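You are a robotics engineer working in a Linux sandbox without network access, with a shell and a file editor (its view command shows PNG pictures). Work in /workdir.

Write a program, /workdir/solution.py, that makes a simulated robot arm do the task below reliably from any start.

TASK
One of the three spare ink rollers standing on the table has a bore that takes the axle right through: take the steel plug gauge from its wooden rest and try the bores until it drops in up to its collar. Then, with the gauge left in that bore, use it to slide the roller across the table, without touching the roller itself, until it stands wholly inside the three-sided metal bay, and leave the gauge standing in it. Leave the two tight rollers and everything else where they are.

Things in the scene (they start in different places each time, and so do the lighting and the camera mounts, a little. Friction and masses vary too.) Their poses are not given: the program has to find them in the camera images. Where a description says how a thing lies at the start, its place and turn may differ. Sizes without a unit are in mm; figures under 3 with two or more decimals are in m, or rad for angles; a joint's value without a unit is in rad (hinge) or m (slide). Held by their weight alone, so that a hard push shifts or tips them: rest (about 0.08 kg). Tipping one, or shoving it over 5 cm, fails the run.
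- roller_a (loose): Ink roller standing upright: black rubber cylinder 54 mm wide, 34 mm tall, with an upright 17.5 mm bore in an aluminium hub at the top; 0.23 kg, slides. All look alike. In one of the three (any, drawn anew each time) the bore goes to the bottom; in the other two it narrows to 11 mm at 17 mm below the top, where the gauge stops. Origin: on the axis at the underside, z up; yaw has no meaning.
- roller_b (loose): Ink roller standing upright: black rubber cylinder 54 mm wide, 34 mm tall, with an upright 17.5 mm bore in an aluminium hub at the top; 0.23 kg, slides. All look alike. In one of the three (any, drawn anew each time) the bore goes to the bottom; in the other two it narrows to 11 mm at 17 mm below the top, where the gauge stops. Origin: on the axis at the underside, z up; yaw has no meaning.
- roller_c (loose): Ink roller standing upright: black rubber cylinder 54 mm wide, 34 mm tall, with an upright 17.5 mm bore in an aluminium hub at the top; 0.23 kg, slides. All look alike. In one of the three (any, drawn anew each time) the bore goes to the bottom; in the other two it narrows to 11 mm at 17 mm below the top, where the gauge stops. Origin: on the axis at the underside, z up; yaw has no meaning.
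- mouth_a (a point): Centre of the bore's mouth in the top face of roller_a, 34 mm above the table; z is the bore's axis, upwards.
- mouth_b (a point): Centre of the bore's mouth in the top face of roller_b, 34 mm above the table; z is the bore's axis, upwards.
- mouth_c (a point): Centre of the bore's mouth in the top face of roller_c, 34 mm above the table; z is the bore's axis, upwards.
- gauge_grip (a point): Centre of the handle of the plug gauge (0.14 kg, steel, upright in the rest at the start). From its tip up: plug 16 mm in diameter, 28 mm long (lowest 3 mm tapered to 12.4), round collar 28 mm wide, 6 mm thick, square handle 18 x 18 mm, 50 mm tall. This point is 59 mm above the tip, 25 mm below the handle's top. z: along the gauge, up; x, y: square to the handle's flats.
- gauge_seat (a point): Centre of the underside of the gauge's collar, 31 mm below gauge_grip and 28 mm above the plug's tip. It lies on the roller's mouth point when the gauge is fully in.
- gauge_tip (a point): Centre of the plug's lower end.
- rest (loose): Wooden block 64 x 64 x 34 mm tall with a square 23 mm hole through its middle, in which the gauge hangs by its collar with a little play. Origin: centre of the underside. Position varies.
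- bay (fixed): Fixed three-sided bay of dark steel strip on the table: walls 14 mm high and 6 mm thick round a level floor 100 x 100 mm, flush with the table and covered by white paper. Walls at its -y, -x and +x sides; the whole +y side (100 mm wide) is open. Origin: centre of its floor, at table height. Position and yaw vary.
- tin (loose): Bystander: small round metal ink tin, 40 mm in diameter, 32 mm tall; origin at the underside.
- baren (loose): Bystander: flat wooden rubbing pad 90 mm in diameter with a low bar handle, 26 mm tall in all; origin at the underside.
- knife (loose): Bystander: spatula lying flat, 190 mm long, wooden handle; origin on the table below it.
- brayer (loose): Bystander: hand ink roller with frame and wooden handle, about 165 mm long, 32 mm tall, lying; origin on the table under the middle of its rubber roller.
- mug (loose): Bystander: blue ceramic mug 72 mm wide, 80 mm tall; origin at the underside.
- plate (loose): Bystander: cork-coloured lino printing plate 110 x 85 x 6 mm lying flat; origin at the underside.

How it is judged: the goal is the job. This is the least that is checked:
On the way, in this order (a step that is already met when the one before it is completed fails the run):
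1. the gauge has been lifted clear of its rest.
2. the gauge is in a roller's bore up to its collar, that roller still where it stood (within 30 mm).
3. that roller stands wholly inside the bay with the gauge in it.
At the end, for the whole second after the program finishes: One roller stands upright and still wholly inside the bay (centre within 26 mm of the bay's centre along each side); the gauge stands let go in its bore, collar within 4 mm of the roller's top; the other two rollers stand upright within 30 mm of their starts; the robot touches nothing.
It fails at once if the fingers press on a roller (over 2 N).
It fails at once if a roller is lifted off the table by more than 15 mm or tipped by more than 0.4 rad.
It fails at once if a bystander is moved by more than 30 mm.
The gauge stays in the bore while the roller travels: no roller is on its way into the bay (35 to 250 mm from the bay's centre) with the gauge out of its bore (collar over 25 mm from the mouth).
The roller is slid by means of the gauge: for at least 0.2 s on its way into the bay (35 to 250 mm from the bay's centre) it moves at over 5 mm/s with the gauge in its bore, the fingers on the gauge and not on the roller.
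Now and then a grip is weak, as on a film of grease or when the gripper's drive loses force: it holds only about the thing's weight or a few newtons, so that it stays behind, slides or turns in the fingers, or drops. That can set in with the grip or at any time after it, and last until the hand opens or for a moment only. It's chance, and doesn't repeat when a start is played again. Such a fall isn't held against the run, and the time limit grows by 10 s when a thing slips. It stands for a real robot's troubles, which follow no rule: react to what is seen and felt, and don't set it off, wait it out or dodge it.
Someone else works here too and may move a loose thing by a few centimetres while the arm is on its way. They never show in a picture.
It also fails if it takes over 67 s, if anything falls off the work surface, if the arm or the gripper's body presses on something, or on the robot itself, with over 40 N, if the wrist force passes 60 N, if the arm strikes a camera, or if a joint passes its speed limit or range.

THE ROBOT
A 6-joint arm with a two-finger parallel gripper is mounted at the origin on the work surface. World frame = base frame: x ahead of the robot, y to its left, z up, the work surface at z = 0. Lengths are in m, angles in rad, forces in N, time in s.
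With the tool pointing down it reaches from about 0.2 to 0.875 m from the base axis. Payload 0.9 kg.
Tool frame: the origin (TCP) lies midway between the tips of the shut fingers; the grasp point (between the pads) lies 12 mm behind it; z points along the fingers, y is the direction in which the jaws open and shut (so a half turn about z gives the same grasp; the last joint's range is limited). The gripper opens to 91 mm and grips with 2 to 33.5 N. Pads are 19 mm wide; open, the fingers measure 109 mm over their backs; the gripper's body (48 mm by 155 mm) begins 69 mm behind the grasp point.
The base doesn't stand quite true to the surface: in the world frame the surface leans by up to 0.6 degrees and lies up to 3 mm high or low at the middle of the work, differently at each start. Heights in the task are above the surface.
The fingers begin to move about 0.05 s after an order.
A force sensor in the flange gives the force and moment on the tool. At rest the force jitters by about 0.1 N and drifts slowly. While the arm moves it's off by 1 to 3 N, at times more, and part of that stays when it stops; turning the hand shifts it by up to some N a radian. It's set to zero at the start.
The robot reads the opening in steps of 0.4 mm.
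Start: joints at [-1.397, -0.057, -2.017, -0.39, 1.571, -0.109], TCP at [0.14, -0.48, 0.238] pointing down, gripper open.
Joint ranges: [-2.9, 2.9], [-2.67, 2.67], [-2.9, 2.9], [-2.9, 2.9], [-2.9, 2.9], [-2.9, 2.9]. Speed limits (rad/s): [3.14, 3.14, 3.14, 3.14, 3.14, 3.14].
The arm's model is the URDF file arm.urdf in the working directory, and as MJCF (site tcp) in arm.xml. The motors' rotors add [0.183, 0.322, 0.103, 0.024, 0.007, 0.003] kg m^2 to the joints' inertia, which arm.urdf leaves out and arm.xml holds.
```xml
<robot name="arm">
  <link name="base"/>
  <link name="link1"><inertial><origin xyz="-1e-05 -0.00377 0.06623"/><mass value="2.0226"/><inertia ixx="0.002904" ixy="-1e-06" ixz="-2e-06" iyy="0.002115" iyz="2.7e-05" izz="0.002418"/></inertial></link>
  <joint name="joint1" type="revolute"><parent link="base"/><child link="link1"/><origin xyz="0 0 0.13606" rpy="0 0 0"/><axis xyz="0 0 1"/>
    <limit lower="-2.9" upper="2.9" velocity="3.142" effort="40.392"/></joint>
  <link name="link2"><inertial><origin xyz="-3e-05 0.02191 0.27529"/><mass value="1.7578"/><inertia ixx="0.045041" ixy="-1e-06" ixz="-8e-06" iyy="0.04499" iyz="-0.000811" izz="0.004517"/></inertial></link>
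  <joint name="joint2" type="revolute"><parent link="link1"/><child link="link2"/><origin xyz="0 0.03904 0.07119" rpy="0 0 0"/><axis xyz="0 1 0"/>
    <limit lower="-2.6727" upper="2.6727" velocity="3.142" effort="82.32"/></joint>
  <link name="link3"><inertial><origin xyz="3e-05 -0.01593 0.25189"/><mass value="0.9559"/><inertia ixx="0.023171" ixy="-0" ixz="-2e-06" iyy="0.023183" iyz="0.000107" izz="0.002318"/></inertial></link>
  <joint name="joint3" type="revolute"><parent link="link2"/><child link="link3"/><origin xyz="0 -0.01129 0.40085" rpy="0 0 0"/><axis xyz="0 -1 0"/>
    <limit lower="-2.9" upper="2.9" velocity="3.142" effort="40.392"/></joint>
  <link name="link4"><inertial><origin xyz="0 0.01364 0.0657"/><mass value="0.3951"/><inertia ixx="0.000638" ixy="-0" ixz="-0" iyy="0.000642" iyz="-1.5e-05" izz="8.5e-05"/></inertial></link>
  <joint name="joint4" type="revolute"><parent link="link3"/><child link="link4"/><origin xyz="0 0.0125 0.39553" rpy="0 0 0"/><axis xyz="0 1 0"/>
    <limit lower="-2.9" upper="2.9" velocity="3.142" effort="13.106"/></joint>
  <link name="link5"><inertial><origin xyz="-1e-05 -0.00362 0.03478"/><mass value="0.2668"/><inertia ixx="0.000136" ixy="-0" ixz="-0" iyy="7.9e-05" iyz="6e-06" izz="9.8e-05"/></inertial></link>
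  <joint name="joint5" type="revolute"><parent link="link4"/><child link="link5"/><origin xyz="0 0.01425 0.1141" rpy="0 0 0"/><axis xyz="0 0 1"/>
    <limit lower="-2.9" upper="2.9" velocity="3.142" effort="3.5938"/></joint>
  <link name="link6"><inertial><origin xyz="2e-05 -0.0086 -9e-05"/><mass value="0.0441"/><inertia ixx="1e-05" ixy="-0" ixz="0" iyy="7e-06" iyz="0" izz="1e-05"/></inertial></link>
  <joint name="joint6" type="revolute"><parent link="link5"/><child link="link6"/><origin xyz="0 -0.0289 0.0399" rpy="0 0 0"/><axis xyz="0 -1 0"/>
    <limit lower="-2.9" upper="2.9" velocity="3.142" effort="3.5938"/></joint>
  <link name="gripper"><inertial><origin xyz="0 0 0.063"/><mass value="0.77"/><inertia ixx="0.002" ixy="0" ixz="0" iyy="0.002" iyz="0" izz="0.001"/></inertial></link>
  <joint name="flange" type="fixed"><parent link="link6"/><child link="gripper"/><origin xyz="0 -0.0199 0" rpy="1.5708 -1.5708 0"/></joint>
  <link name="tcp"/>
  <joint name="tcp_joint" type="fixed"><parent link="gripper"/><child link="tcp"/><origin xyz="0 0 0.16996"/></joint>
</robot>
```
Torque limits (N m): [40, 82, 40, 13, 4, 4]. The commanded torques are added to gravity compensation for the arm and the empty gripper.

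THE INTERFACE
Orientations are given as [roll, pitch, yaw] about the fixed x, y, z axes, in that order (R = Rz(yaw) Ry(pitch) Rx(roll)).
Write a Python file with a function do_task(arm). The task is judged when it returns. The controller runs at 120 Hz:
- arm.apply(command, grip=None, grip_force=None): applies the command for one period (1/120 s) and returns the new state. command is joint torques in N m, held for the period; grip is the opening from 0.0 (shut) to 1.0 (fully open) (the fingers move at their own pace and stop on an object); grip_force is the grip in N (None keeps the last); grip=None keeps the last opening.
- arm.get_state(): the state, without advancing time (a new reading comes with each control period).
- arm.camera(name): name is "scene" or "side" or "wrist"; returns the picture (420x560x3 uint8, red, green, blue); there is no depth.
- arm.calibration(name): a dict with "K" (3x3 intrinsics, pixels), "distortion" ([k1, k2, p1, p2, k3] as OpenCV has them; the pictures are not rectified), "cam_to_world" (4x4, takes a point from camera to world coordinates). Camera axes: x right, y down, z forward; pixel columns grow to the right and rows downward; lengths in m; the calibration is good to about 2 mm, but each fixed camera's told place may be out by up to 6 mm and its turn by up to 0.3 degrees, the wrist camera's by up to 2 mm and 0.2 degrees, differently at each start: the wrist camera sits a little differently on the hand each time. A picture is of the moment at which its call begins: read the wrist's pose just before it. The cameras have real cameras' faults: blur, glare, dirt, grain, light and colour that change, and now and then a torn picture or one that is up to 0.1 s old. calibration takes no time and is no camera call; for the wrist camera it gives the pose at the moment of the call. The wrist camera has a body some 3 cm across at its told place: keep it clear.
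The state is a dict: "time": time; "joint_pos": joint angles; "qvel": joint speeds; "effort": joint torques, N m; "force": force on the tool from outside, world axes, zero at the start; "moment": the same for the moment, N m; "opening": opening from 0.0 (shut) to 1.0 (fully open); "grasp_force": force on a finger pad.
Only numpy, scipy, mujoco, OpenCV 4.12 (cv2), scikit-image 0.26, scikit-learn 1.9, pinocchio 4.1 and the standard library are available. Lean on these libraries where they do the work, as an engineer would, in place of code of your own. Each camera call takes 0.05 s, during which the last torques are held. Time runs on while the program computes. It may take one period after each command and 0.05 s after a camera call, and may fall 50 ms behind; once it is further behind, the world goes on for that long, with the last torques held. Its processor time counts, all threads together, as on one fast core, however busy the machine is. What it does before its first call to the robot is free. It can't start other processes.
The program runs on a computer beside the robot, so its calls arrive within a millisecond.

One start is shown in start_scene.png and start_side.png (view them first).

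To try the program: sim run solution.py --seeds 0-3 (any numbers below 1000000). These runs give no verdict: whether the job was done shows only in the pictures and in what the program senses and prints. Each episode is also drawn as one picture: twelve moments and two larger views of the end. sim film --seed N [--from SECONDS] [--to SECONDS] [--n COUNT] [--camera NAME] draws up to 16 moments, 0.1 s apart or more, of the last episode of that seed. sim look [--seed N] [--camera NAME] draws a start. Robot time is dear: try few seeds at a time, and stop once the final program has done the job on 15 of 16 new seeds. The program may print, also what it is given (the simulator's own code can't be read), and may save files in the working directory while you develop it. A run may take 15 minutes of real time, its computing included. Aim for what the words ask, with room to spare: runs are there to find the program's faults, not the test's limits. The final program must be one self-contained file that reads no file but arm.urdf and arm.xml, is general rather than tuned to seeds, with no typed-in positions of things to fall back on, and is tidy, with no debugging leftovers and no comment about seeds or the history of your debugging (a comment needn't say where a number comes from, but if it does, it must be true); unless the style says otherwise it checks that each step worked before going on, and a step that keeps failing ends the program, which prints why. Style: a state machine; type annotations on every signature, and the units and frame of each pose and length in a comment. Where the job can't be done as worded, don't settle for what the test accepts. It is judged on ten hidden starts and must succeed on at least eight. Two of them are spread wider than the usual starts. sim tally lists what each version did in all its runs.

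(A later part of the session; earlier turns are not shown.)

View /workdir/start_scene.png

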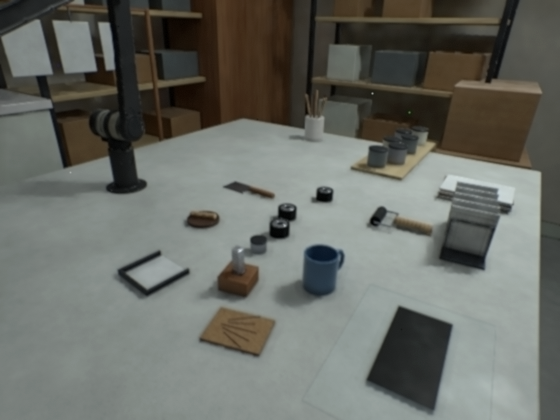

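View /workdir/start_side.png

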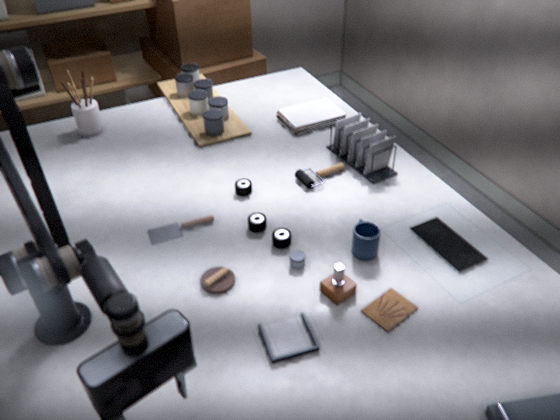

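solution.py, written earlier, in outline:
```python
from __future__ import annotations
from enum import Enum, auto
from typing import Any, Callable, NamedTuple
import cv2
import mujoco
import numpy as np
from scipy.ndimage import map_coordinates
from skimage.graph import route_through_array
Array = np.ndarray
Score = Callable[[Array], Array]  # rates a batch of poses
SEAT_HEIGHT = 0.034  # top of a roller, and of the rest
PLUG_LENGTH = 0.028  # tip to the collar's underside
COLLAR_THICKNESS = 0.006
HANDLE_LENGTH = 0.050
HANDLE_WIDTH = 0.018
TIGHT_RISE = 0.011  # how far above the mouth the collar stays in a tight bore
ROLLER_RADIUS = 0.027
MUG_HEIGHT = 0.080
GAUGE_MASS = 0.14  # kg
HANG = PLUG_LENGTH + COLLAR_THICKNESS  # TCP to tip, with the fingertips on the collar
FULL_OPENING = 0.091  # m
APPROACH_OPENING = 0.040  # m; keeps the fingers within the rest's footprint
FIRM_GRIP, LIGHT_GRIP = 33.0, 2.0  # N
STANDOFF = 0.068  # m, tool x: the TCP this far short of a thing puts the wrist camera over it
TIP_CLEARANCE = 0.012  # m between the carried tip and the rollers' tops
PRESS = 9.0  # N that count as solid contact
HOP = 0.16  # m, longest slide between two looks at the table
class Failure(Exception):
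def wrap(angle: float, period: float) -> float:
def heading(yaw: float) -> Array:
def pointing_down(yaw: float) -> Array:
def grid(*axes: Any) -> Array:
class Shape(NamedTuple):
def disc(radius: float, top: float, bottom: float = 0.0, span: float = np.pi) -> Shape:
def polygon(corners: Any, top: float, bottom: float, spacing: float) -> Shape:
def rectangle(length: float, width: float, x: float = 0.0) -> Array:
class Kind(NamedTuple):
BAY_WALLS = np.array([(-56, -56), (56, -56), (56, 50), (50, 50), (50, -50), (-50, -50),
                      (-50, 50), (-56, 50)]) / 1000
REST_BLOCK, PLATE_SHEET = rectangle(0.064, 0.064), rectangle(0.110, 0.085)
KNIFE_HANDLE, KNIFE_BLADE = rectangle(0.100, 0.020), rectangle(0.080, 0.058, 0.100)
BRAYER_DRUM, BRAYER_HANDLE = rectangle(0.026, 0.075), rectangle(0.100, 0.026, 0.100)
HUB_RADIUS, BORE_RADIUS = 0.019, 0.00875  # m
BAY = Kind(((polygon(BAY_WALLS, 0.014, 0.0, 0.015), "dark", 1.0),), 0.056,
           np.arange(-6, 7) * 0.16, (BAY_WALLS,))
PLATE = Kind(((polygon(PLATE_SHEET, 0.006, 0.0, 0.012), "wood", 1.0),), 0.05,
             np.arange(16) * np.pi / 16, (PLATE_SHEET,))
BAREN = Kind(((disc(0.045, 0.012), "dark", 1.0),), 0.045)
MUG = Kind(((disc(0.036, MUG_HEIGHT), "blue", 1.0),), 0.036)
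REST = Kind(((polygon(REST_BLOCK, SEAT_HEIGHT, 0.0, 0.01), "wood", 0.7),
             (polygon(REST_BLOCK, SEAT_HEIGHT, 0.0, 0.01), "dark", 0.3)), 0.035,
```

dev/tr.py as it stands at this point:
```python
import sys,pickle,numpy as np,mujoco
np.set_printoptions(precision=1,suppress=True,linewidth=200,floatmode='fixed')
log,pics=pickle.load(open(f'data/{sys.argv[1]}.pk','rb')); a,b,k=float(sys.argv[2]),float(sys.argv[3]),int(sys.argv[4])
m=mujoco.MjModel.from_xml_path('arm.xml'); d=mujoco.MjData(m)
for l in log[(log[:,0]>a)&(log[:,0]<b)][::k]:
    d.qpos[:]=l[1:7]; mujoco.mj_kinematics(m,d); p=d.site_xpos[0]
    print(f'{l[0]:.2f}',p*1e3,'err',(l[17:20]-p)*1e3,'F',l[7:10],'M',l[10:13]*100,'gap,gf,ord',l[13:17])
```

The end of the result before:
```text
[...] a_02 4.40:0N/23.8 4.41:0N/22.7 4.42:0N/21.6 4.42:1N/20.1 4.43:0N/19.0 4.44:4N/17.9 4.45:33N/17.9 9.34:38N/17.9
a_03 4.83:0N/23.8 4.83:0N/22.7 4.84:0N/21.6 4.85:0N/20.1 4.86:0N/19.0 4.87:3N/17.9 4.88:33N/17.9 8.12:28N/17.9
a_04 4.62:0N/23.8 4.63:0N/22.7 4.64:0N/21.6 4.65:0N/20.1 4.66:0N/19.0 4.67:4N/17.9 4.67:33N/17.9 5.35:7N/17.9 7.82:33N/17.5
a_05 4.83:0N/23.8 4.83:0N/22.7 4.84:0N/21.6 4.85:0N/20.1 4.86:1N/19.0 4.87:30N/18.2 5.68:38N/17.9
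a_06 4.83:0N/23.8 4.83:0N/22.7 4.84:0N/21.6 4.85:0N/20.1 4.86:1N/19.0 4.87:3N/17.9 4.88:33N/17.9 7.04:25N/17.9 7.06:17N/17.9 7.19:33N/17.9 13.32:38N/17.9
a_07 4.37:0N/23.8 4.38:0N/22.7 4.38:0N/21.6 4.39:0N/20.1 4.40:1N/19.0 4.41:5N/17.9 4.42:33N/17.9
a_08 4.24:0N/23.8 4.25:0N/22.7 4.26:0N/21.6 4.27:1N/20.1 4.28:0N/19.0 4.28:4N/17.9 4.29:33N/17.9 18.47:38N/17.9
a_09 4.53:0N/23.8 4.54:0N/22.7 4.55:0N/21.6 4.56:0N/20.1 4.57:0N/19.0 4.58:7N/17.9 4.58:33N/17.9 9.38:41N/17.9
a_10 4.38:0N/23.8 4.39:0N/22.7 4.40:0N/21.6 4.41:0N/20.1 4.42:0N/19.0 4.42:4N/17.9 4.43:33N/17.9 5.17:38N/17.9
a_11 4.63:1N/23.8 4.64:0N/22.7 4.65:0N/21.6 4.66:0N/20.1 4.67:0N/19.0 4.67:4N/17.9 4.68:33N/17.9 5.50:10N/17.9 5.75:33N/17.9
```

```bash
cd /workdir; cat > dev/wp.py <<'E'
import sys,pickle,numpy as np,cv2
log,pics=pickle.load(open(f'data/{sys.argv[1]}.pk','rb')); a,b=float(sys.argv[2]),float(sys.argv[3]); cam=sys.argv[4] if len(sys.argv)>4 else 'wrist'
ims=[];last=-9
for t,n,c,st,im in pics:
    if n==cam and a<t<b and t-last>.3:
        last=t; x=im.astype(float); x=(np.clip(x/np.median(x.mean(2))*.5,0,1)**.6*255).astype(np.uint8)[...,::-1].copy(); cv2.putText(x,f'{t:.1f}',(5,20),0,.6,(0,0,255),2); ims.append(x)
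ims=ims[:9]
while len(ims)%3: ims.append(ims[0]*0)
cv2.imwrite('m.png',np.vstack([np.hstack(ims[i:i+3]) for i in range(0,len(ims),3)]))
E
python dev/wp.py a_04 0 11; python dev/tr.py a_04 5.2 8.2 5; echo; python dev/tr.py a_11 5.4 6.3 5; echo;  python dev/tr.py a_06 6.95 7.3 2; sim film --seed 4 --from 5.4 --to 8.4 --n 16 --camera scene
```

View /workdir/m.png

```text
5.21 [ 671.2 -198.2   42.5] err [-1.1 -0.0 -3.1] F [ 2.4 -0.3  8.8] M [-0.1 -1.2  1.5] gap,gf,ord [17.9  6.4  0.0  2.0]
5.25 [ 671.2 -198.2   42.5] err [-1.1 -0.0 -3.7] F [ 3.0 -0.6  8.2] M [ -6.8 -13.3   1.9] gap,gf,ord [17.9 11.7  0.0 33.0]
5.29 [ 670.3 -198.2   42.7] err [-0.3 -0.1 -3.2] F [ 3.5 -1.0  2.9] M [-14.4 -17.4   1.5] gap,gf,ord [17.9  6.4  0.0 33.0]
5.33 [ 669.1 -198.1   42.9] err [ 1.0 -0.2 -1.1] F [ 2.7 -1.0 -0.3] M [-1.2 -6.3  4.1] gap,gf,ord [17.9  6.4  0.0 33.0]
5.38 [ 669.1 -198.1   42.8] err [ 1.0 -0.2  0.1] F [ 2.2 -0.4  0.2] M [-1.2 -7.3  1.8] gap,gf,ord [17.9  7.0  0.0 33.0]
5.42 [ 669.2 -198.2   42.9] err [ 0.9 -0.1  0.1] F [ 2.7 -0.2 -0.8] M [-0.8 -7.0  1.7] gap,gf,ord [17.9  6.8  0.0 33.0]
5.46 [ 669.2 -198.2   42.9] err [ 0.9 -0.1  0.0] F [ 2.7 -0.6 -0.9] M [-0.2 -7.1  1.1] gap,gf,ord [17.9  7.0  0.0 33.0]
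5.50 [ 669.3 -198.2   42.9] err [ 0.8 -0.1  0.0] F [ 2.4 -0.5 -1.1] M [-0.9 -3.8  2.2] gap,gf,ord [17.9  7.0  0.0 33.0]
5.54 [ 669.4 -198.2   43.2] err [ 0.7 -0.0  0.0] F [ 2.5 -0.7 -1.9] M [ 0.0 -3.9  2.7] gap,gf,ord [17.9  7.0  0.0 33.0]
5.58 [ 670.0 -198.3   44.5] err [0.1 0.0 0.0] F [ 2.9  0.3 -1.2] M [ 0.7 -5.1  2.6] gap,gf,ord [17.9  7.0  0.0 33.0]
5.62 [ 671.0 -198.5   47.4] err [-1.0  0.2 -0.3] F [ 2.8 -0.6 -1.5] M [-1.1 -7.4  2.1] gap,gf,ord [17.9  7.0  0.0 33.0]
5.67 [ 671.2 -198.5   51.3] err [-1.1  0.2 -0.1] F [ 3.0 -1.3 -1.2] M [-1.3 -8.4  2.7] gap,gf,ord [17.9  7.0  0.0 33.0]
5.71 [ 671.0 -198.5   56.1] err [-1.0  0.2  0.1] F [ 2.9 -0.9 -0.4] M [-1.3 -6.6  2.2] gap,gf,ord [17.9  7.0  0.0 33.0]
5.75 [ 671.2 -198.5   61.9] err [-1.1  0.3  0.0] F [ 3.6 -0.9 -0.5] M [-0.9 -6.6  0.7] gap,gf,ord [17.9  7.0  0.0 33.0]
5.79 [ 671.1 -198.5   67.8] err [-1.1  0.3 -0.0] F [ 2.6 -0.9  0.3] M [-1.4 -6.6  2.2] gap,gf,ord [17.9  7.0  0.0 33.0]
5.83 [ 670.9 -198.5   73.0] err [-0.9  0.2  0.0] F [ 2.4 -1.7 -0.5] M [-1.6 -7.0  2.4] gap,gf,ord [17.9  7.0  0.0 33.0]
5.88 [ 670.8 -198.5   77.3] err [-0.8  0.2  0.1] F [ 2.3 -1.5 -0.9] M [-1.0 -8.2  2.2] gap,gf,ord [17.9  7.0  0.0 33.0]
5.92 [ 670.7 -198.4   80.1] err [-0.7  0.1  0.3] F [ 2.2 -1.3 -1.0] M [-0.9 -7.0  1.6] gap,gf,ord [17.9  7.0  0.0 33.0]
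5.96 [ 670.6 -198.4   81.5] err [-0.6  0.1  0.5] F [ 2.4 -0.8 -0.7] M [-2.2 -8.0  1.8] gap,gf,ord [17.9  7.0  0.0 33.0]
6.00 [ 670.6 -198.4   81.8] err [-0.6  0.1  0.7] F [ 2.8 -0.9 -0.7] M [-2.1 -7.5  2.4] gap,gf,ord [17.9  7.0  0.0 33.0]
6.04 [ 670.6 -198.3   81.8] err [-0.6  0.1  0.7] F [ 2.8 -0.7 -0.6] M [-1.9 -8.7  2.5] gap,gf,ord [17.9  7.0  0.0 33.0]
6.08 [ 670.6 -198.3   81.8] err [-0.6  0.3  0.7] F [ 3.0 -1.1 -0.9] M [ -1.9 -13.2   2.2] gap,gf,ord [17.9  7.0  0.0 33.0]
6.12 [ 670.1 -197.7   81.9] err [-0.5  0.6  0.5] F [ 2.8 -2.2 -1.6] M [-16.9 -11.8   1.5] gap,gf,ord [17.9  7.0  0.0 33.0]
6.17 [ 669.3 -195.4   82.0] err [-0.3  0.3  0.5] F [ 2.9 -1.9 -1.6] M [-16.0 -10.7   3.2] gap,gf,ord [17.9  7.0  0.0 33.0]
6.21 [ 668.0 -191.8   82.0] err [-0.1  0.0  0.4] F [ 3.7 -1.5 -0.7] M [-26.6 -12.0   3.0] gap,gf,ord [17.9  7.0  0.0 33.0]
6.25 [ 666.2 -187.1   82.2] err [0.1 0.1 0.2] F [ 2.6 -2.6 -0.4] M [-25.2 -14.1   3.1] gap,gf,ord [17.9  7.0  0.0 33.0]
6.29 [ 663.9 -180.2   82.3] err [ 0.3 -0.3  0.2] F [ 1.9 -2.8 -0.1] M [-23.2 -14.1   3.7] gap,gf,ord [17.9  7.0  0.0 33.0]
6.33 [ 661.1 -171.6   82.3] err [ 0.5 -0.9  0.2] F [ 1.3 -2.3 -1.0] M [-24.4 -13.3   2.5] gap,gf,ord [17.9  7.0  0.0 33.0]
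6.38 [ 657.8 -161.3   82.3] err [ 0.6 -1.4  0.2] F [ 3.2 -2.2 -1.5] M [-21.1 -11.6   1.9] gap,gf,ord [17.9  7.0  0.0 33.0]
6.42 [ 654.0 -149.6   82.3] err [ 0.7 -2.0  0.2] F [ 4.3 -2.6 -1.5] M [-18.9 -12.4   3.4] gap,gf,ord [17.9  7.0  0.0 33.0]
6.46 [ 649.8 -136.6   82.3] err [ 0.8 -2.5  0.2] F [ 2.1 -3.3 -2.5] M [-18.1 -13.1   2.4] gap,gf,ord [17.9  7.0  0.0 33.0]
6.50 [ 645.2 -122.4   82.3] err [ 0.9 -2.9  0.2] F [ 2.5 -0.3 -1.8] M [-17.5 -12.1   3.3] gap,gf,ord [17.9  7.0  0.0 33.0]
6.54 [ 640.4 -107.4   82.4] err [ 0.9 -3.3  0.1] F [ 5.3 -1.0 -1.0] M [-21.5 -13.2   2.6] gap,gf,ord [17.9  7.0  0.0 33.0]
6.58 [635.6 -92.0  82.7] err [ 0.6 -3.4 -0.3] F [ 2.6 -1.1 -0.7] M [-23.2 -15.4   2.5] gap,gf,ord [17.9  7.0  0.0 33.0]
6.62 [630.2 -76.1  82.8] err [ 0.8 -3.6 -0.3] F [ 3.4 -1.0 -0.2] M [-17.7 -16.0   6.2] gap,gf,ord [17.9  7.0  0.0 33.0]
6.67 [624.8 -60.1  82.8] err [ 1.0 -3.9 -0.3] F [ 3.1 -2.6  0.1] M [-16.1 -15.7   2.8] gap,gf,ord [17.9  7.0  0.0 33.0]
6.71 [619.6 -44.2  82.8] err [ 1.0 -4.0 -0.4] F [ 2.7 -1.4 -0.4] M [-11.7 -14.5   3.2] gap,gf,ord [17.9  7.0  0.0 33.0]
6.75 [614.6 -28.9  82.8] err [ 1.0 -4.2 -0.4] F [ 1.3 -0.9  0.4] M [-14.1 -12.2   3.2] gap,gf,ord [17.9  7.0  0.0 33.0]
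6.79 [609.8 -13.9  82.8] err [ 1.1 -4.7 -0.4] F [ 1.8 -0.5 -2.6] M [-14.1  -9.2   2.1] gap,gf,ord [17.9  7.0  0.0 33.0]
6.83 [605.3   0.4  82.7] err [ 1.1 -5.5 -0.3] F [ 3.7  0.4 -1.0] M [-4.4 -8.4  3.2] gap,gf,ord [17.9  7.0  0.0 33.0]
6.88 [601.3  12.3  82.7] err [ 1.1 -5.1 -0.3] F [ 3.2  0.5 -1.3] M [-6.1 -9.5  2.9] gap,gf,ord [17.9  7.0  0.0 33.0]
6.92 [597.8  21.9  82.6] err [ 1.0 -3.8 -0.2] F [3.4 0.0 0.4] M [-14.7 -10.2   2.1] gap,gf,ord [17.9  7.0  0.0 33.0]
6.96 [594.9  30.5  82.6] err [ 0.8 -3.0 -0.1] F [ 4.1 -1.5  0.5] M [-16.2  -9.9   2.4] gap,gf,ord [17.9  7.0  0.0 33.0]
7.00 [592.3  38.1  82.4] err [ 0.8 -2.7  0.0] F [ 3.2 -1.0  0.3] M [-3.0  3.2  2.5] gap,gf,ord [17.9  7.0  0.0 33.0]
7.04 [590.4  44.6  82.4] err [ 0.7 -3.1  0.0] F [ 2.8 -0.6 -0.4] M [-3.4 -5.2  2.5] gap,gf,ord [17.9  7.0  0.0 33.0]
7.08 [589.1  49.3  82.4] err [ 0.5 -3.2  0.0] F [ 2.8 -0.5 -1.6] M [-4.6 -6.8  3.5] gap,gf,ord [17.9  7.0  0.0 33.0]
7.12 [588.2  51.9  82.4] err [ 0.4 -2.8  0.0] F [ 3.3 -1.1 -1.3] M [ -2.6 -10.6   2.1] gap,gf,ord [17.9  7.0  0.0 33.0]
7.17 [587.7  52.6  82.4] err [ 0.3 -1.7  0.0] F [ 3.0 -1.0 -0.5] M [ -5.0 -12.9   2.2] gap,gf,ord [17.9  7.0  0.0 33.0]
7.21 [587.7  52.9  82.5] err [ 0.0 -1.1 -0.0] F [ 3.3 -1.6 -0.1] M [-11.1 -11.6   2.1] gap,gf,ord [17.9  7.0  0.0 33.0]
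7.25 [587.7  52.7  82.4] err [-0.0 -0.8  0.0] F [ 3.2 -1.1 -0.4] M [ -6.0 -11.8   2.2] gap,gf,ord [17.9  7.0  0.0 33.0]
7.29 [587.7  52.6  82.4] err [-0.1 -0.7  0.0] F [ 3.5 -1.1 -0.3] M [ -2.8 -10.4   2.5] gap,gf,ord [17.9  7.0  0.0 33.0]
7.33 [587.8  52.4  82.4] err [-0.1 -0.5  0.0] F [ 3.4 -0.8 -0.2] M [-1.2 -6.3  2.7] gap,gf,ord [17.9  7.0  0.0 33.0]
7.38 [587.8  52.3  82.4] err [-0.1 -0.4  0.0] F [ 2.9 -1.0 -0.7] M [-0.2 -6.7  3.5] gap,gf,ord [17.9  7.0  0.0 33.0]
7.47 [587.8  52.3  82.4] err [-0.1 -0.4  0.0] F [ 3.3 -0.6 -0.8] M [-2.8 -8.6  3.8] gap,gf,ord [17.9  7.0  0.0 33.0]
7.61 [587.8  52.3  82.4] err [-0.1 -0.4  0.0] F [ 3.1 -0.6 -0.5] M [ -1.7 -10.0   2.6] gap,gf,ord [17.9  7.0  0.0 33.0]
7.65 [587.9  52.3  82.5] err [-0.1 -0.4 -0.0] F [ 2.5 -0.4 -0.7] M [-2.3 -1.7  3.8] gap,gf,ord [17.9  7.0  0.0 33.0]
7.69 [589.1  52.4  82.6] err [-0.0 -0.5 -0.2] F [ 1.7 -0.7  0.4] M [-5.1  8.4  2.1] gap,gf,ord [17.9  7.0  0.0 33.0]
7.73 [592.7  52.7  82.9] err [-0.3 -0.6 -0.5] F [ 1.0 -1.7  0.3] M [-11.0  12.7   2.8] gap,gf,ord [17.9  7.0  0.0 33.0]
7.78 [598.7  52.9  83.2] err [-0.6 -0.7 -0.8] F [ 1.8 -2.5  0.4] M [-7.7  8.7  4.0] gap,gf,ord [17.9  7.0  0.0 33.0]
7.82 [606.6  53.2  83.2] err [-0.8 -0.8 -0.8] F [ 0.3 -1.9  1.6] M [-12.5  69.3   4.0] gap,gf,ord [17.5 33.1  0.0 33.0]
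7.86 [615.1  53.3  83.2] err [-0.2 -0.6 -0.7] F [ 0.9 -0.4  0.4] M [-6.2 41.5  2.3] gap,gf,ord [17.5 33.0  0.0 33.0]
7.90 [625.0  54.7  83.3] err [-0.2 -1.8 -0.9] F [ 2.4  0.8 -0.6] M [-0.1 30.7  1.7] gap,gf,ord [17.5 33.0  0.0 33.0]
7.94 [634.6  55.6  83.2] err [-0.2 -2.4 -0.7] F [ 0.8  1.4 -0.5] M [-1.4 39.1  1.4] gap,gf,ord [17.5 33.0  0.0 33.0]
7.98 [643.0  56.0  83.2] err [-0.2 -2.6 -0.7] F [ 1.8  0.9 -1.2] M [-0.5 18.9  3.5] gap,gf,ord [17.5 33.0  0.0 33.0]
8.03 [649.6  56.2  83.1] err [-0.1 -2.6 -0.7] F [ 2.1 -0.2  0.2] M [ 0.5 17.3  2.4] gap,gf,ord [17.5 33.0  0.0 33.0]
8.07 [653.7  56.1  83.0] err [ 0.2 -2.4 -0.6] F [ 1.9 -1.5 -0.6] M [ 1.8 21.2  1.9] gap,gf,ord [17.5 33.0  0.0 33.0]
8.11 [655.5  56.0  83.0] err [ 0.6 -2.2 -0.6] F [ 1.4 -0.7 -0.2] M [ 0.4 26.3  2.1] gap,gf,ord [17.5 33.0  0.0 33.0]
8.15 [655.6  56.0  83.0] err [ 0.9 -2.2 -0.6] F [ 0.1 -0.9 -0.1] M [ 2.6 37.8  3.4] gap,gf,ord [17.5 33.0  0.0 33.0]
8.19 [655.7  56.1  83.0] err [ 0.9 -2.2 -0.6] F [ 0.5 -0.2 -0.1] M [ 3.9 36.8  3.0] gap,gf,ord [17.5 33.0  0.0 33.0]

5.41 [ 675.2 -213.9   38.3] err [-0.6 -0.7 -3.0] F [ 1.7 -0.3  5.4] M [-4.9 -3.8  0.4] gap,gf,ord [17.9  7.1  0.0 33.0]
5.45 [ 674.5 -213.6   38.5] err [ 0.0 -1.0 -2.1] F [1.8 0.2 0.3] M [-3.1 -8.8  0.1] gap,gf,ord [17.9  7.5  0.0 33.0]
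5.49 [ 674.1 -213.4   38.5] err [ 0.5 -1.2 -0.2] F [1.1 0.4 0.8] M [ 2.6  4.2 -0.2] gap,gf,ord [17.9  9.5  0.0 33.0]
5.53 [ 674.1 -213.5   38.5] err [ 0.5 -1.1  0.1] F [0.6 0.6 0.8] M [5.7 8.4 0.6] gap,gf,ord [17.9  9.9  0.0 33.0]
5.58 [ 674.1 -213.5   38.5] err [ 0.4 -1.1  0.1] F [0.9 0.1 0.1] M [ 1.6  3.9 -0.8] gap,gf,ord [17.9 10.0  0.0 33.0]
5.62 [ 674.1 -213.5   38.5] err [ 0.4 -1.1  0.1] F [ 1.0  0.5 -0.4] M [2.5 4.5 0.9] gap,gf,ord [17.9 10.0  0.0 33.0]
5.66 [ 674.3 -213.5   38.6] err [ 0.3 -1.0  0.1] F [ 1.0  0.4 -1.4] M [ 2.5  1.5 -0.5] gap,gf,ord [17.9  9.9  0.0 33.0]
5.70 [ 674.6 -213.7   39.3] err [ 0.0 -0.9  0.2] F [ 0.2 -0.7 -2.2] M [1.4 3.6 1.0] gap,gf,ord [17.9 10.0  0.0 33.0]
5.74 [ 675.5 -214.2   41.7] err [-0.9 -0.4 -0.1] F [ 0.6 -1.3 -1.8] M [ 0.9  1.6 -0.2] gap,gf,ord [17.9 10.0  0.0 33.0]
5.78 [ 675.8 -214.4   45.0] err [-1.3 -0.2  0.1] F [ 0.4 -0.7 -2.7] M [ 1.1  0.2 -1.3] gap,gf,ord [17.9 33.0  0.0 33.0]
5.83 [ 675.7 -214.5   49.3] err [-1.2 -0.1  0.5] F [ 0.6 -0.8 -3.1] M [ 1.8  2.1 -0.5] gap,gf,ord [17.9 33.0  0.0 33.0]
5.87 [ 675.8 -214.7   54.9] err [-1.2  0.1  0.5] F [ 1.5 -0.5 -1.3] M [2.0 0.3 0.8] gap,gf,ord [17.9 33.0  0.0 33.0]
5.91 [ 675.8 -215.0   60.9] err [-1.2  0.4  0.3] F [ 2.0  1.6 -1.9] M [1.0 0.2 0.2] gap,gf,ord [17.9 33.0  0.0 33.0]
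5.95 [ 675.5 -215.3   66.5] err [-0.9  0.7  0.2] F [ 1.7  0.0 -1.5] M [0.1 0.5 1.0] gap,gf,ord [17.9 33.0  0.0 33.0]
5.99 [ 675.2 -215.6   71.3] err [-0.6  1.0  0.2] F [ 1.1  0.1 -1.7] M [2.4 0.0 0.5] gap,gf,ord [17.9 33.0  0.0 33.0]
6.03 [ 674.9 -216.1   74.7] err [-0.3  1.5  0.3] F [ 1.0 -0.6 -1.9] M [0.7 0.3 1.7] gap,gf,ord [17.9 33.0  0.0 33.0]
6.08 [ 674.7 -216.2   76.7] err [-0.1  1.6  0.5] F [ 0.6  0.2 -1.0] M [0.1 1.3 1.5] gap,gf,ord [17.9 33.0  0.0 33.0]
6.12 [ 674.7 -216.0   77.3] err [-0.1  1.4  0.7] F [ 0.6  0.2 -1.3] M [ 2.2  2.4 -0.4] gap,gf,ord [17.9 33.0  0.0 33.0]
6.16 [ 674.7 -215.8   77.2] err [-0.1  1.2  1.0] F [ 0.7  0.3 -2.2] M [ 2.8  3.9 -0.0] gap,gf,ord [17.9 33.0  0.0 33.0]
6.20 [ 674.8 -215.8   77.3] err [-0.3  1.2  0.8] F [ 1.0  0.1 -1.3] M [ 0.3 -3.4  1.4] gap,gf,ord [17.9 33.0  0.0 33.0]
6.24 [ 674.5 -215.7   77.4] err [-0.1  1.5  0.8] F [ 1.5 -0.3 -1.8] M [-1.9 -3.2  0.1] gap,gf,ord [17.9 33.0  0.0 33.0]
6.28 [ 673.8 -214.6   77.4] err [0.0 1.3 0.7] F [ 1.3 -0.5 -2.0] M [-5.3 -3.5  0.1] gap,gf,ord [17.9 33.0  0.0 33.0]

6.96 [579.2  28.5  81.3] err [ 0.1 -2.2 -0.1] F [-3.2 -0.5 -1.3] M [ 0.5 11.1 -6.3] gap,gf,ord [17.9 36.8  0.0 33.0]
6.97 [579.2  28.2  81.3] err [ 0.1 -1.9 -0.1] F [-3.3 -0.9 -1.2] M [-1.4  9.2 -7.4] gap,gf,ord [17.9 36.8  0.0 33.0]
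6.99 [579.2  28.0  81.3] err [ 0.1 -1.6 -0.1] F [-3.7 -1.0 -1.3] M [-1.3 10.8 -7.3] gap,gf,ord [17.9 36.8  0.0 33.0]
7.01 [579.2  27.7  81.3] err [ 0.1 -1.4 -0.1] F [-3.6 -0.7 -1.3] M [-2.0  8.9 -7.1] gap,gf,ord [17.9 36.8  0.0 33.0]
7.03 [579.1  27.5  81.3] err [ 0.1 -1.1 -0.1] F [-3.9 -0.8 -1.5] M [-1.9 12.2 -7.5] gap,gf,ord [17.9 36.8  0.0 33.0]
7.04 [579.1  27.2  81.3] err [ 0.1 -0.8 -0.1] F [-3.4 -0.7 -1.4] M [-1.6  7.7 -8.4] gap,gf,ord [17.9 24.9  0.0 33.0]
7.06 [579.1  26.9  81.3] err [ 0.1 -0.6 -0.1] F [-3.8 -0.6 -1.0] M [-1.7 14.0 -8.9] gap,gf,ord [17.9 17.2  0.0 33.0]
7.08 [579.1  26.7  81.3] err [ 0.1 -0.4 -0.1] F [-3.7 -0.6 -1.5] M [-2.4  9.5 -7.9] gap,gf,ord [17.9 14.3  0.0 33.0]
7.09 [579.1  26.5  81.3] err [ 0.1 -0.2 -0.1] F [-3.9 -0.9 -1.3] M [-6.5 11.2 -9.0] gap,gf,ord [17.9 13.1  0.0 33.0]
7.11 [579.1  26.4  81.3] err [ 0.1 -0.1 -0.1] F [-3.7 -0.6 -1.1] M [-2.9 10.7 -8.4] gap,gf,ord [17.9 12.6  0.0 33.0]
7.12 [579.1  26.4  81.3] err [ 0.1 -0.0 -0.1] F [-3.5 -0.9 -1.3] M [-1.8 11.0 -8.9] gap,gf,ord [17.9 12.3  0.0 33.0]
7.19 [579.0  26.4  81.2] err [ 0.2 -0.1 -0.0] F [-3.2 -0.9 -2.6] M [-2.9  8.3 -7.8] gap,gf,ord [17.9 33.0  0.0 33.0]
7.26 [579.1  26.7  81.2] err [ 0.2 -0.3 -0.0] F [-3.8 -0.9 -2.2] M [-2.6 11.5 -8.0] gap,gf,ord [17.9 33.0  0.0 33.0]
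picture: /workdir/pics/part_1_4.png
```

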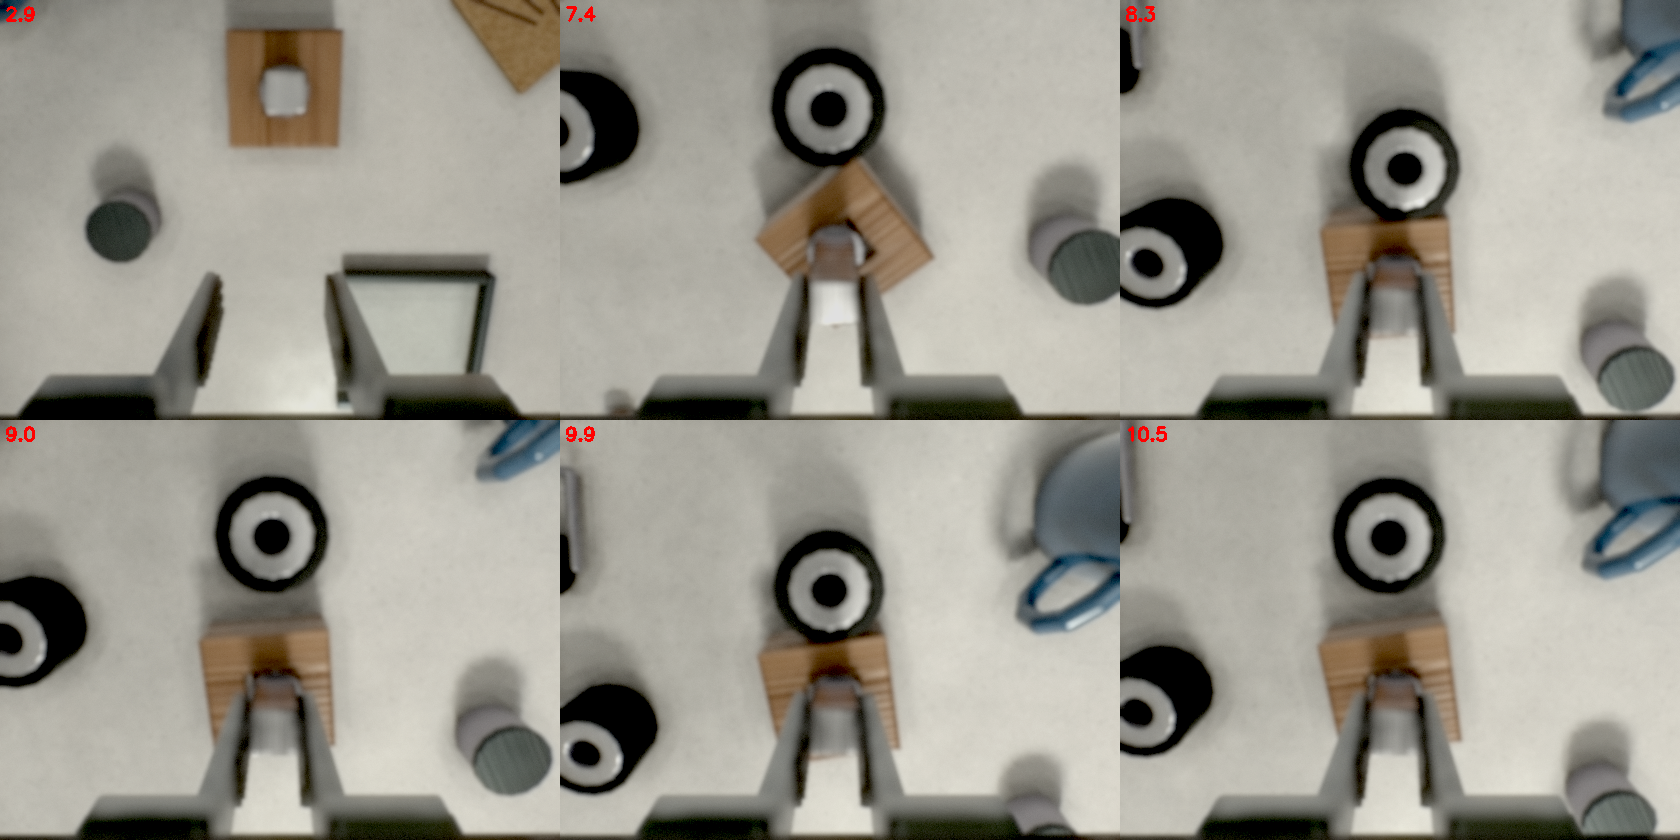

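```bash
cd /workdir; cat > dev/t5.py <<'E'
import sys,pickle,glob; sys.path.insert(0,'.')
from solution import *
np.set_printoptions(precision=1,suppress=True,linewidth=170)
m=mujoco.MjModel.from_xml_path('arm.xml'); d=mujoco.MjData(m)
def fk(q): d.qpos[:]=q; mujoco.mj_kinematics(m,d); return d.site_xpos[0].copy(),d.site_xmat[0].reshape(3,3).copy()
def groups(pics,cam):
    G=[]
    for p in pics:
        if p[1]!=cam: continue
        if G and p[0]-G[-1][-1][0]<.15: G[-1].append(p)
        else: G.append([p])
    return G
def view(g): return View(g[len(g)//2][2],np.median([p[4] for p in g],0))
if __name__=='__main__':
  ims=[]
  for f in sorted(glob.glob(f'data/{sys.argv[1]}_*.pk')):
    log,pics=pickle.load(open(f,'rb')); W=groups(pics,'wrist'); sl=[]
    for g in W[1:-1]:
        v=view(g); sl.append(v.features['light'][355:375,262:286].mean()**2)
    i=np.where((log[1:,15]>30)&(log[:-1,15]==0))[0]
    if len(i)==0: print(f,np.array(sl)*100); continue
    p,R=fk(log[i[-1],1:7]); v=view(W[-1]); z=p[2]-.0065
    ro,s1=search(lambda P:v.contrast(disc(.027,z),'shade',P,2.5)+v.contrast(disc(.019,z,z),'light',P,2.5),np.r_[p[:2],0],.02,.0015)
    h,s2=search(lambda P:v.contrast(polygon(rectangle(.018,.018),z+.056,z+.056,.003),'steel',P,2.5),np.r_[ro[:2],np.arctan2(R[1,0],R[0,0])],.003,.001,np.arange(-3,4)*.1)
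    bore=v.contrast(disc(BORE_RADIUS,z,z),'shade',ro[None],2.5)[0]
    T=Table([view(groups(pics,c)[0]) for c in('scene','side')]); V=[view(groups(pics,c)[-1]) for c in('scene','side')]
    b=Thing(BAY,V,T.bay.seen); r=Thing(ROLLER,V,T.bay.seen*[1,1,0])
    bw,s3=search(lambda P:v.contrast(BAY.cues[0][0],'shade',P,2.5),np.r_[p[:2],b.pose[2]],.015,.0015,np.arange(-3,4)*.03)
    print(f[5:-3],f'roller {s1:.2f}',(R.T@(np.r_[ro[:2],0]-p))[:2]*1e3,f'handle {s2:.2f}',(R.T@(np.r_[h[:2],0]-p))[:2]*1e3,f'bore {bore:.2f} | off fixed {r.score:.2f}',((r.seen-T.bay.seen)[:,:2]*1e3).ravel(),f'wrist {s3:.2f}',(ro-bw)[:2]*1e3,'slot',np.array(sl)*100)
    x=np.median([q[4] for q in W[-1]],0); ims.append((np.clip(x/np.median(x.mean(2))*.5,0,1)**.6*255).astype(np.uint8)[:260,120:440,::-1])
  while len(ims)%4: ims.append(ims[0]*0)
  cv2.imwrite('m.png',np.vstack([np.hstack(ims[i:i+4]) for i in range(0,len(ims),4)]))
E
OMP_NUM_THREADS=1 python dev/t5.py a
```

View /workdir/m.png

```text
a_00 roller 0.90 [0.2 1.2] handle 0.30 [-1.  1.] bore -0.11 | off fixed 0.41 [-3.2 -0.1 -5.5 -1.3] wrist 0.24 [-5.1 -2.2] slot [42.3 42.6]
a_01 roller 0.59 [-2.8 -0.3] handle 0.41 [-1.6 -3.6] bore -0.29 | off fixed 0.41 [-0.5  4.1 -1.9  2.5] wrist 0.22 [ 1.  10.4] slot [ 0.2  2.5 16.1 30.4]
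a_02 roller 0.87 [-1.3  0.8] handle 0.34 [-2.5  1.6] bore -0.03 | off fixed 0.39 [-4.  -3.7 -1.  -1.4] wrist 0.29 [-0.  -4.7] slot [27.1 28.7]
a_03 roller 0.99 [-3.2  0. ] handle 0.47 [-4.3  1. ] bore -0.05 | off fixed 0.43 [-4.9  3.5  1.4  3.4] wrist 0.38 [-2.3  3.4] slot [42.8 46.3 48.  41.2]
data/a_04.pk [130. 130. 130. 130. 130. 130. 130. 130. 130.]
a_05 roller 0.52 [-0.4  0.8] handle 0.48 [-1.2  1.1] bore -0.12 | off fixed 0.39 [-3.7 -3.3 -1.  -4. ] wrist 0.25 [0.3 4.2] slot [0.  0.8 0.  0.  0.  0. ]
a_06 roller 0.92 [0.2 0.5] handle 0.22 [-2.1 -0.2] bore -0.09 | off fixed 0.40 [-1.7  1.  -0.2  1.4] wrist 0.27 [0.6 0.9] slot [122.3 124.4 108.8 111.5 113.1 115.6]
a_07 roller 1.01 [-0.1 -0.1] handle 0.38 [-0.3  0.7] bore -0.12 | off fixed 0.38 [-1.9 -4.6  2.7 -5.3] wrist 0.40 [ 0.5 -6.1] slot [87.4 92.6 93.5 93.9 94.4 94.5]
a_08 roller 0.97 [-0.2  0. ] handle 0.30 [-1.8  0.4] bore -0.14 | off fixed 0.42 [-4.1  8.7 -1.2  8.1] wrist 0.36 [-2.6  5.1] slot [33.4 35.3 42.7 38.9 44.1 44.5]
a_09 roller 0.89 [-1.   1.3] handle 0.27 [-2.5  1.9] bore -0.13 | off fixed 0.41 [-1.3  4.5  3.7  0.2] wrist 0.30 [5.5 2.1] slot [30.  32.2 29.9 31.3 27.  30.4]
a_10 roller 0.97 [-1.  -1.6] handle 0.28 [-2.7 -0.8] bore -0.15 | off fixed 0.38 [-4.4  0.7  1.5 -2. ] wrist 0.25 [ 1.3 -4.2] slot [35.6 39.6 48.3 52.9]
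a_11 roller 0.91 [-0.6  1.2] handle 0.26 [-2.3  0.1] bore -0.11 | off fixed 0.42 [-4.  -0.2 -0.5  1.5] wrist 0.28 [-1.2  0.6] slot [66.5 52.8]
```

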